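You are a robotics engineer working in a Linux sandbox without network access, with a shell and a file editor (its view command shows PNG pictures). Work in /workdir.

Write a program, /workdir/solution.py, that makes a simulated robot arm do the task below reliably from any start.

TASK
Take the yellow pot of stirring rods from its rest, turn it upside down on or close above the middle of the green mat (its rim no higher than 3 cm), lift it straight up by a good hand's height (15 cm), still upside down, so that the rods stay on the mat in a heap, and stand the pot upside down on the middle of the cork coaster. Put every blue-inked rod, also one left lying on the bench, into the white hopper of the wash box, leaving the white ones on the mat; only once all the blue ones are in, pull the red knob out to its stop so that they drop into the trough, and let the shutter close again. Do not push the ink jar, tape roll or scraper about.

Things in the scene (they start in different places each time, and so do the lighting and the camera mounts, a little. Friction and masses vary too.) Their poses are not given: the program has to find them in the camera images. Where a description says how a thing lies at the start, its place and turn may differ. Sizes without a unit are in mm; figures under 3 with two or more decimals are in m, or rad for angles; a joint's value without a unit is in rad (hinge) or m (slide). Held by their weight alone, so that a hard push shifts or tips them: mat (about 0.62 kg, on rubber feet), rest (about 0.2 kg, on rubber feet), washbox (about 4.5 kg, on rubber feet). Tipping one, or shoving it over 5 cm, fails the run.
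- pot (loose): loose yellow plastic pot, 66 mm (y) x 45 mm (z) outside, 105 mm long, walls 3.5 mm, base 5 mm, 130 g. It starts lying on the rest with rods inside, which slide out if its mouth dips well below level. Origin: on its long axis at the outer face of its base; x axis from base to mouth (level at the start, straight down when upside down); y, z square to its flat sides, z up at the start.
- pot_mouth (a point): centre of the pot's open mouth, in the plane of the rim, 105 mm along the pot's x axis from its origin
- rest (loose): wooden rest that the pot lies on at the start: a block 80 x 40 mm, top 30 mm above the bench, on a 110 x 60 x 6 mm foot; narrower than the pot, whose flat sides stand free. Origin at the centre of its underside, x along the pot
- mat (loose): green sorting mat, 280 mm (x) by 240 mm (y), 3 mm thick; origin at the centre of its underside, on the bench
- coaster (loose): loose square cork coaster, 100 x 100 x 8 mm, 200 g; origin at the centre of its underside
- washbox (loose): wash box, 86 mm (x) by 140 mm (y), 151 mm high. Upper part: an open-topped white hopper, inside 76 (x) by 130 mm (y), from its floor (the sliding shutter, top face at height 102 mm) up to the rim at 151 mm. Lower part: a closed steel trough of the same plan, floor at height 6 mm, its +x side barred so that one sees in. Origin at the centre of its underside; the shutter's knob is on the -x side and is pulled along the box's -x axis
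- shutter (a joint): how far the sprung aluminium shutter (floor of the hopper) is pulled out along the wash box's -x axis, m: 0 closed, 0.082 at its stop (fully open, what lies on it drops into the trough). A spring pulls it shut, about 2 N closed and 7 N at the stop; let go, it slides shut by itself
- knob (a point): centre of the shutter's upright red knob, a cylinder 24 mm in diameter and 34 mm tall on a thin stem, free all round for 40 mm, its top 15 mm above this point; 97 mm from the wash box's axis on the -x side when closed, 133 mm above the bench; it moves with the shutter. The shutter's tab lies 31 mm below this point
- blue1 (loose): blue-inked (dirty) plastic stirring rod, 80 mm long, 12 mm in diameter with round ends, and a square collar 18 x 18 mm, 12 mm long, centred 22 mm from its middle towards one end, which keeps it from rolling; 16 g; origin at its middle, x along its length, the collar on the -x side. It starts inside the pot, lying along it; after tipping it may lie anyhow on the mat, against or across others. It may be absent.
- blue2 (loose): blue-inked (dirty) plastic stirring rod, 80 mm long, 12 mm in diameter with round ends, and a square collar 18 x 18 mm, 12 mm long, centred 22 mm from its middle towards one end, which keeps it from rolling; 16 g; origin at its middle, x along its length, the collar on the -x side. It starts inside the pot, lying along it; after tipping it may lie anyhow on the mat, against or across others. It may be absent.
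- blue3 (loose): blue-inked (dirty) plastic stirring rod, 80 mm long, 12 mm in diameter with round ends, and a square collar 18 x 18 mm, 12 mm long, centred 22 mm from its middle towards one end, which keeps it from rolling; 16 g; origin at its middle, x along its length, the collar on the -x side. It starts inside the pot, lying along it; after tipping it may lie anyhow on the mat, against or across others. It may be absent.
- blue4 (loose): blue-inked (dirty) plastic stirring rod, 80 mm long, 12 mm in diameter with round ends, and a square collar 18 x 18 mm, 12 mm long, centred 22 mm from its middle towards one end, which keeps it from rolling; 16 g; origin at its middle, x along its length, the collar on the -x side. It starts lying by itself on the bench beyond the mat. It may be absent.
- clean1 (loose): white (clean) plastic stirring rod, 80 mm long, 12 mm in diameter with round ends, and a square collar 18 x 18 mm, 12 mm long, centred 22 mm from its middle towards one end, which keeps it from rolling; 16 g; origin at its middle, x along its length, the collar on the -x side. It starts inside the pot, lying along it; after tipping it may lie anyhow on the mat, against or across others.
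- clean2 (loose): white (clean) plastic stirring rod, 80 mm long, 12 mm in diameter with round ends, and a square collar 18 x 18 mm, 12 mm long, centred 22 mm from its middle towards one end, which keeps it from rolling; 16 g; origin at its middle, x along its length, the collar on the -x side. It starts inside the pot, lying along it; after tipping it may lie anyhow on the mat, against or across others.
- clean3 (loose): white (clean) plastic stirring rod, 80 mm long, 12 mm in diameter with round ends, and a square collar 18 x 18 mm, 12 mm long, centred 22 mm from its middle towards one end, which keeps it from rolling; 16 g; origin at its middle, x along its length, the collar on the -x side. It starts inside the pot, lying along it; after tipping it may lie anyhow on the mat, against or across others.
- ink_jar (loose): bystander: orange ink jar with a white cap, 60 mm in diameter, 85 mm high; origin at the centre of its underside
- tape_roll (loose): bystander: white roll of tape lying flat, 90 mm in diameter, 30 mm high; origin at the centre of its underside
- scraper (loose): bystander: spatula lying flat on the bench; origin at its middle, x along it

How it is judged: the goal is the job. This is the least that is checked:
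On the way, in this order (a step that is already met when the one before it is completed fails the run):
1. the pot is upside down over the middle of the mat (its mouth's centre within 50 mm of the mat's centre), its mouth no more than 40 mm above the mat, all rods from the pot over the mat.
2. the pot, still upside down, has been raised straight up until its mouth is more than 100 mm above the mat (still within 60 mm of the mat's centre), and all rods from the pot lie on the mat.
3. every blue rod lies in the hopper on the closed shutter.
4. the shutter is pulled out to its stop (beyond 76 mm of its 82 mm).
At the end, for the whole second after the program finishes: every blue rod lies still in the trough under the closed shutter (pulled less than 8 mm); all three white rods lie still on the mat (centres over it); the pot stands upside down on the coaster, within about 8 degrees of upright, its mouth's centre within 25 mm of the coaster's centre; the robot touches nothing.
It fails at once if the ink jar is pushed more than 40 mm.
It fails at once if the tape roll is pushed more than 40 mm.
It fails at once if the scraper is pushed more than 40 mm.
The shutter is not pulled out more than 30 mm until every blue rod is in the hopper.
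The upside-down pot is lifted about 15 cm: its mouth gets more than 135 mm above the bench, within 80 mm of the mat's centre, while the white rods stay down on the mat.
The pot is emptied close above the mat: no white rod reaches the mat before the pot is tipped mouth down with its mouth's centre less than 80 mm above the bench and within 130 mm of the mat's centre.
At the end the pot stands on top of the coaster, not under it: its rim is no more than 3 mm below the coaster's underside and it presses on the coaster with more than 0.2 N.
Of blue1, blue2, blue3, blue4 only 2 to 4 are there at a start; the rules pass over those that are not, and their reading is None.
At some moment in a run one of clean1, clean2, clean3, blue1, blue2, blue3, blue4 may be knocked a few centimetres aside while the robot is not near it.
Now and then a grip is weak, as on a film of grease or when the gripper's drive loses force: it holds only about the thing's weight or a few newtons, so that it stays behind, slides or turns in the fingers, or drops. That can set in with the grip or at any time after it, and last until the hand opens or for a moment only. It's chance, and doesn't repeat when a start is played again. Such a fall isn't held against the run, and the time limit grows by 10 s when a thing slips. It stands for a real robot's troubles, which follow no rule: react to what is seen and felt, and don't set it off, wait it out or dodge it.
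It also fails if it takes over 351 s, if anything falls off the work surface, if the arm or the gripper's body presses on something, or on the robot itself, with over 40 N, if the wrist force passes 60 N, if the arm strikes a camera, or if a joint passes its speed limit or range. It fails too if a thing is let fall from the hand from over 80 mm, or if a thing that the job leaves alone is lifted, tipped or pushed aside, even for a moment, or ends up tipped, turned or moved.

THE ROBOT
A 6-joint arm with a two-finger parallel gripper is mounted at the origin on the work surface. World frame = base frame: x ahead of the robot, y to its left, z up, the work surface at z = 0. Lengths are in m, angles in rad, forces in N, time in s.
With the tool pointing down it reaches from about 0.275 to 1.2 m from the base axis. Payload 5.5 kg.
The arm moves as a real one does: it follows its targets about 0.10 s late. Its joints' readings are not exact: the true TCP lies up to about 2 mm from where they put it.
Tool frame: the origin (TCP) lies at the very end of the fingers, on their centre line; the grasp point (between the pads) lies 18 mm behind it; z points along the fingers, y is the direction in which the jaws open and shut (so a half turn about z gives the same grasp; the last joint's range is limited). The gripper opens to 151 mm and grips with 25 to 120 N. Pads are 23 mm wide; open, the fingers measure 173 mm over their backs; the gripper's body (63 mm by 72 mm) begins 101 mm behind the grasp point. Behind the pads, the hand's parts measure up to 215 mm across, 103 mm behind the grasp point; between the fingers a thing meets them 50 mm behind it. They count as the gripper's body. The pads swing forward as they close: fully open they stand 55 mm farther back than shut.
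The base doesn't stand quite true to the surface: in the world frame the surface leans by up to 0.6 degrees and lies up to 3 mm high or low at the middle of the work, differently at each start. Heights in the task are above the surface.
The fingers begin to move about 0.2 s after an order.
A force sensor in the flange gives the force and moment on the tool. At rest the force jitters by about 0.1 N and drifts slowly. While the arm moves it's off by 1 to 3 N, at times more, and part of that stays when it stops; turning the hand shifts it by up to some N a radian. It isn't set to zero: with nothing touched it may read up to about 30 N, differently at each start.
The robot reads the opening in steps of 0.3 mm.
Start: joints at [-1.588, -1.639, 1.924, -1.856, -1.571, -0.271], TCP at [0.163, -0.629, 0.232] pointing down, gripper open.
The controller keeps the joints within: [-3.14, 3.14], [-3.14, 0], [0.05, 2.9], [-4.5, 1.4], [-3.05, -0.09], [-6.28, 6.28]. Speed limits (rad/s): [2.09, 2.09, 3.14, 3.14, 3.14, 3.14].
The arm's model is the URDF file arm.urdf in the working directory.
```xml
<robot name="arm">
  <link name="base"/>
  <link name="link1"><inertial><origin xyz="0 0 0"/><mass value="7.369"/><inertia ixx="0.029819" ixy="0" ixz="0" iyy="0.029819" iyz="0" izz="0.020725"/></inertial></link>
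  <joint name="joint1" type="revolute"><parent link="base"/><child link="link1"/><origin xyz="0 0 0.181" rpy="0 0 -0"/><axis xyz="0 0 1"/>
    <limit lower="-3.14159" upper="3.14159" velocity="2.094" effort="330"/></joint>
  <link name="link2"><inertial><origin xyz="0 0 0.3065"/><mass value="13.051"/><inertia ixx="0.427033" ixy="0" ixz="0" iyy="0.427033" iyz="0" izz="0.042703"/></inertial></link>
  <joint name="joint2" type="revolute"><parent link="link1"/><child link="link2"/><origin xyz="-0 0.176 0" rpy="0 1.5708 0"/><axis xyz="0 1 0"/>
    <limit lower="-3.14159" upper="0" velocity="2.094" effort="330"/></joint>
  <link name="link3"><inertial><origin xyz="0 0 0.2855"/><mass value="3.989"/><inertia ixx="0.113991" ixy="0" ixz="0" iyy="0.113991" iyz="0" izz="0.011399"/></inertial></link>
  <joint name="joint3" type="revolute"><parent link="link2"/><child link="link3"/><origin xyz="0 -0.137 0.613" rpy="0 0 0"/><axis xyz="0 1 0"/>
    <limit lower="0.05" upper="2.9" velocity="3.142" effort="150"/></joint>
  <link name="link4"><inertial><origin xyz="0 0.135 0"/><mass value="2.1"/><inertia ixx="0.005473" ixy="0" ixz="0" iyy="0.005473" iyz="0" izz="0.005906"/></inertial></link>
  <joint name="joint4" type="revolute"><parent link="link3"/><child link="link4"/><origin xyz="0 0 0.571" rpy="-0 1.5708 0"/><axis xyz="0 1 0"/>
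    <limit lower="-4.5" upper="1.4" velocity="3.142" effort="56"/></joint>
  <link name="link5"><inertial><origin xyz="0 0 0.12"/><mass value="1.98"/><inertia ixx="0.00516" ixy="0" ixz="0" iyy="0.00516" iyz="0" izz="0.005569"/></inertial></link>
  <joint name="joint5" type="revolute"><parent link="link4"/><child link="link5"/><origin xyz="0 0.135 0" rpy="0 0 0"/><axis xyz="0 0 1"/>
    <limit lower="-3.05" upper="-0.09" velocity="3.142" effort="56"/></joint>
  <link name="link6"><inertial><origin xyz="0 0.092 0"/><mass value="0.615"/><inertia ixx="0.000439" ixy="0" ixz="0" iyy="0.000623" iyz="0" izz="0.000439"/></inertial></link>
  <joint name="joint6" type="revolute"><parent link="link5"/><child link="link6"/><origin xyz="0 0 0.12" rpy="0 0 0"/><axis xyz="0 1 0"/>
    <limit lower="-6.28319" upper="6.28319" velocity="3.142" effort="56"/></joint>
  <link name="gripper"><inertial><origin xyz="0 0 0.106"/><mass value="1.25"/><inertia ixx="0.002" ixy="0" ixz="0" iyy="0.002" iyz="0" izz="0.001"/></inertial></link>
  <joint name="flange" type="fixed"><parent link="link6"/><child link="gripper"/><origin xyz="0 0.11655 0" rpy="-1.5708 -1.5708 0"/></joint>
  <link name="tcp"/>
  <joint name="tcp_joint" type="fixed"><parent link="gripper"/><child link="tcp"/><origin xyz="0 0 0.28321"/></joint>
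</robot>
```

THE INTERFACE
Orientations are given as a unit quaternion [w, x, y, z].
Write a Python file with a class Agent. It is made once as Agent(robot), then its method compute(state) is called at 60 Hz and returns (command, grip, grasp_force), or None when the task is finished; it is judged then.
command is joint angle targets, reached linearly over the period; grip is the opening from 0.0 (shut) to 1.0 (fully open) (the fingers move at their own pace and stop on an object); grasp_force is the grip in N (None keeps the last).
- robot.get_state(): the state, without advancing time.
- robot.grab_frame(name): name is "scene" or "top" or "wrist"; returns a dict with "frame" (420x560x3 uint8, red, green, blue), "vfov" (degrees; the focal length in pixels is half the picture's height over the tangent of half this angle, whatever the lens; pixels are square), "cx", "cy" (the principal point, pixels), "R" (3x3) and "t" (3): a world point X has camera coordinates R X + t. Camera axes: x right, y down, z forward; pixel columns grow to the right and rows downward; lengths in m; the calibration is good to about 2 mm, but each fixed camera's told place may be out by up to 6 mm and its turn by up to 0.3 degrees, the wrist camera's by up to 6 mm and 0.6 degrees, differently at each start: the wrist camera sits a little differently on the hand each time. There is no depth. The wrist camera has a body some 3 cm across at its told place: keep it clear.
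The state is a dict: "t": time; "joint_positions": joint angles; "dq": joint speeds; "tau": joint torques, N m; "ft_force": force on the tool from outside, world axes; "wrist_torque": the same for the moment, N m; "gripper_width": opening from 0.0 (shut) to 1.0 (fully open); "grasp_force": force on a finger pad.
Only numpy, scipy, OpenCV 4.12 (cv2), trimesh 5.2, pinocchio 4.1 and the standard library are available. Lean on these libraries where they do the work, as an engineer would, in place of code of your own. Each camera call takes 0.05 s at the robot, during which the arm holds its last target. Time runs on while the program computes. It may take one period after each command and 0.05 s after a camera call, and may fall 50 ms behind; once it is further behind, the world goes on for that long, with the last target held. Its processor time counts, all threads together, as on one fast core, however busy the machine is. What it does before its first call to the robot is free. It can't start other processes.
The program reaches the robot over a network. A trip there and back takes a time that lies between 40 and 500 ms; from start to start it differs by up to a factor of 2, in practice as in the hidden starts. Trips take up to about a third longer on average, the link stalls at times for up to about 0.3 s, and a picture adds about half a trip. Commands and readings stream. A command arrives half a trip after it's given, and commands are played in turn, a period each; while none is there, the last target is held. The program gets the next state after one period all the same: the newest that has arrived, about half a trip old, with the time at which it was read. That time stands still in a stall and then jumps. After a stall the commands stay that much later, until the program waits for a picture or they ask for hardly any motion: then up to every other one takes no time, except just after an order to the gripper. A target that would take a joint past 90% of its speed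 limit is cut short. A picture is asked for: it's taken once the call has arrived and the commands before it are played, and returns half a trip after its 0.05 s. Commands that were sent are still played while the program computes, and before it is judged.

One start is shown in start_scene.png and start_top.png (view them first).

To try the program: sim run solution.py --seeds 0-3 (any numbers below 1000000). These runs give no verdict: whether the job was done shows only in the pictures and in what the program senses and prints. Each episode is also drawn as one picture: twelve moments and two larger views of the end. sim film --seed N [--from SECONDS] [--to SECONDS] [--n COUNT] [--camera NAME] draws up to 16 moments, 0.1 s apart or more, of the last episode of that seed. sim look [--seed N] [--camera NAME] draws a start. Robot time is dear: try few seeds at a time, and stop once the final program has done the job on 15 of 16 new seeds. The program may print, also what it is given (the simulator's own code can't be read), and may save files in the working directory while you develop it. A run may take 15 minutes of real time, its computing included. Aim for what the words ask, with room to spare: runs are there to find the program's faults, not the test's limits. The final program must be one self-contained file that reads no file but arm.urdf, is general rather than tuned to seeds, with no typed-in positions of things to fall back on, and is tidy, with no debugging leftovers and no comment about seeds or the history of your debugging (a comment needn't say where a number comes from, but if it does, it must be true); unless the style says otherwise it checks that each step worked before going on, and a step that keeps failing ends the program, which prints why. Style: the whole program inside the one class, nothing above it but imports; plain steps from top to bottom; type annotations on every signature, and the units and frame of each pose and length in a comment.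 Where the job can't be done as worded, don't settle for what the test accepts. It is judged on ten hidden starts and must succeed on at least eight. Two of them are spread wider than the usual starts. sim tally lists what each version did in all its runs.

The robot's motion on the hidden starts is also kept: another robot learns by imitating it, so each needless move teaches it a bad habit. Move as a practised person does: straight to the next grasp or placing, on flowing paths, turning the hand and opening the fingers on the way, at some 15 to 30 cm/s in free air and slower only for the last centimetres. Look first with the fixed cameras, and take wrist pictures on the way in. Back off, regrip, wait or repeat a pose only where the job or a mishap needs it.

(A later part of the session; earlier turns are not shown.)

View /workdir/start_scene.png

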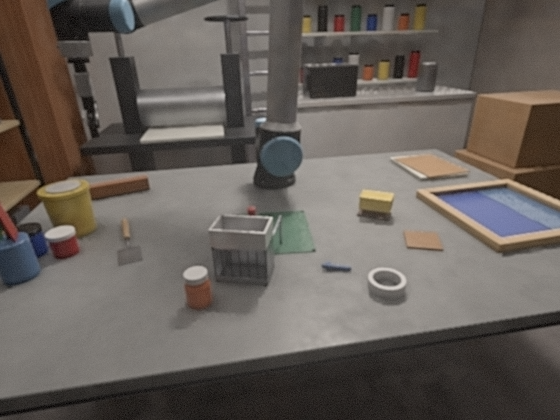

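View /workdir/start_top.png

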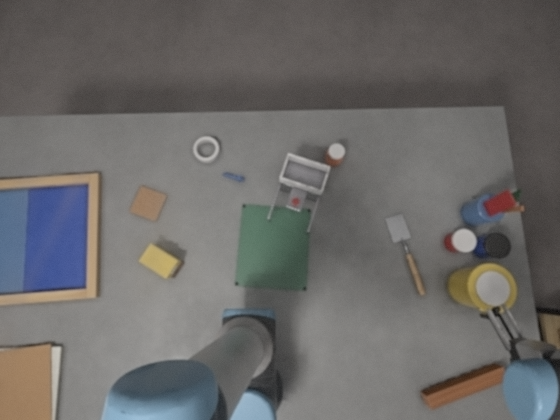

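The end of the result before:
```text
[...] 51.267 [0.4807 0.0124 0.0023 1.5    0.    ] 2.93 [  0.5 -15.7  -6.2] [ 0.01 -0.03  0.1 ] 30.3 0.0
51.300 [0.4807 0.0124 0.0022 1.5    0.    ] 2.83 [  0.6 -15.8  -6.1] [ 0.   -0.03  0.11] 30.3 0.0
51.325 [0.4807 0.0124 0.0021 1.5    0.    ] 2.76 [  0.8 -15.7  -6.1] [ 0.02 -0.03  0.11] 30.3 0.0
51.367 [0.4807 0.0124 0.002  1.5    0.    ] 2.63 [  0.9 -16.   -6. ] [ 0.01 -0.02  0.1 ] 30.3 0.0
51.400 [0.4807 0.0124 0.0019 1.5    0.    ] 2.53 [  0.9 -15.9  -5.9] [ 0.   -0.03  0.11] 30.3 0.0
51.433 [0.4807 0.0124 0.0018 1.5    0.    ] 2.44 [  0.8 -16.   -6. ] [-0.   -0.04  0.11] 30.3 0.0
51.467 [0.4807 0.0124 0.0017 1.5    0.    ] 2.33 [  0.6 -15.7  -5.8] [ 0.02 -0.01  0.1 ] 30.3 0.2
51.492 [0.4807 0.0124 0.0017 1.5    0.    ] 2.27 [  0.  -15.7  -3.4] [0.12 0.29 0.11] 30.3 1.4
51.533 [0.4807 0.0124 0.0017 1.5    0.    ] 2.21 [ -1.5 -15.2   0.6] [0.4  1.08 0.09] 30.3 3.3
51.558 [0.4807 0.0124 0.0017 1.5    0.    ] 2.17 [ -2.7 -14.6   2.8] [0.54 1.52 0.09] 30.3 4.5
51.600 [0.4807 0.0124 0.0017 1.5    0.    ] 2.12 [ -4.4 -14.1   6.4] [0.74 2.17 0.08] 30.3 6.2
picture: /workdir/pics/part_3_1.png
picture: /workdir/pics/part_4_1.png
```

View /workdir/pics/part_3_1.png

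View /workdir/pics/part_4_1.png

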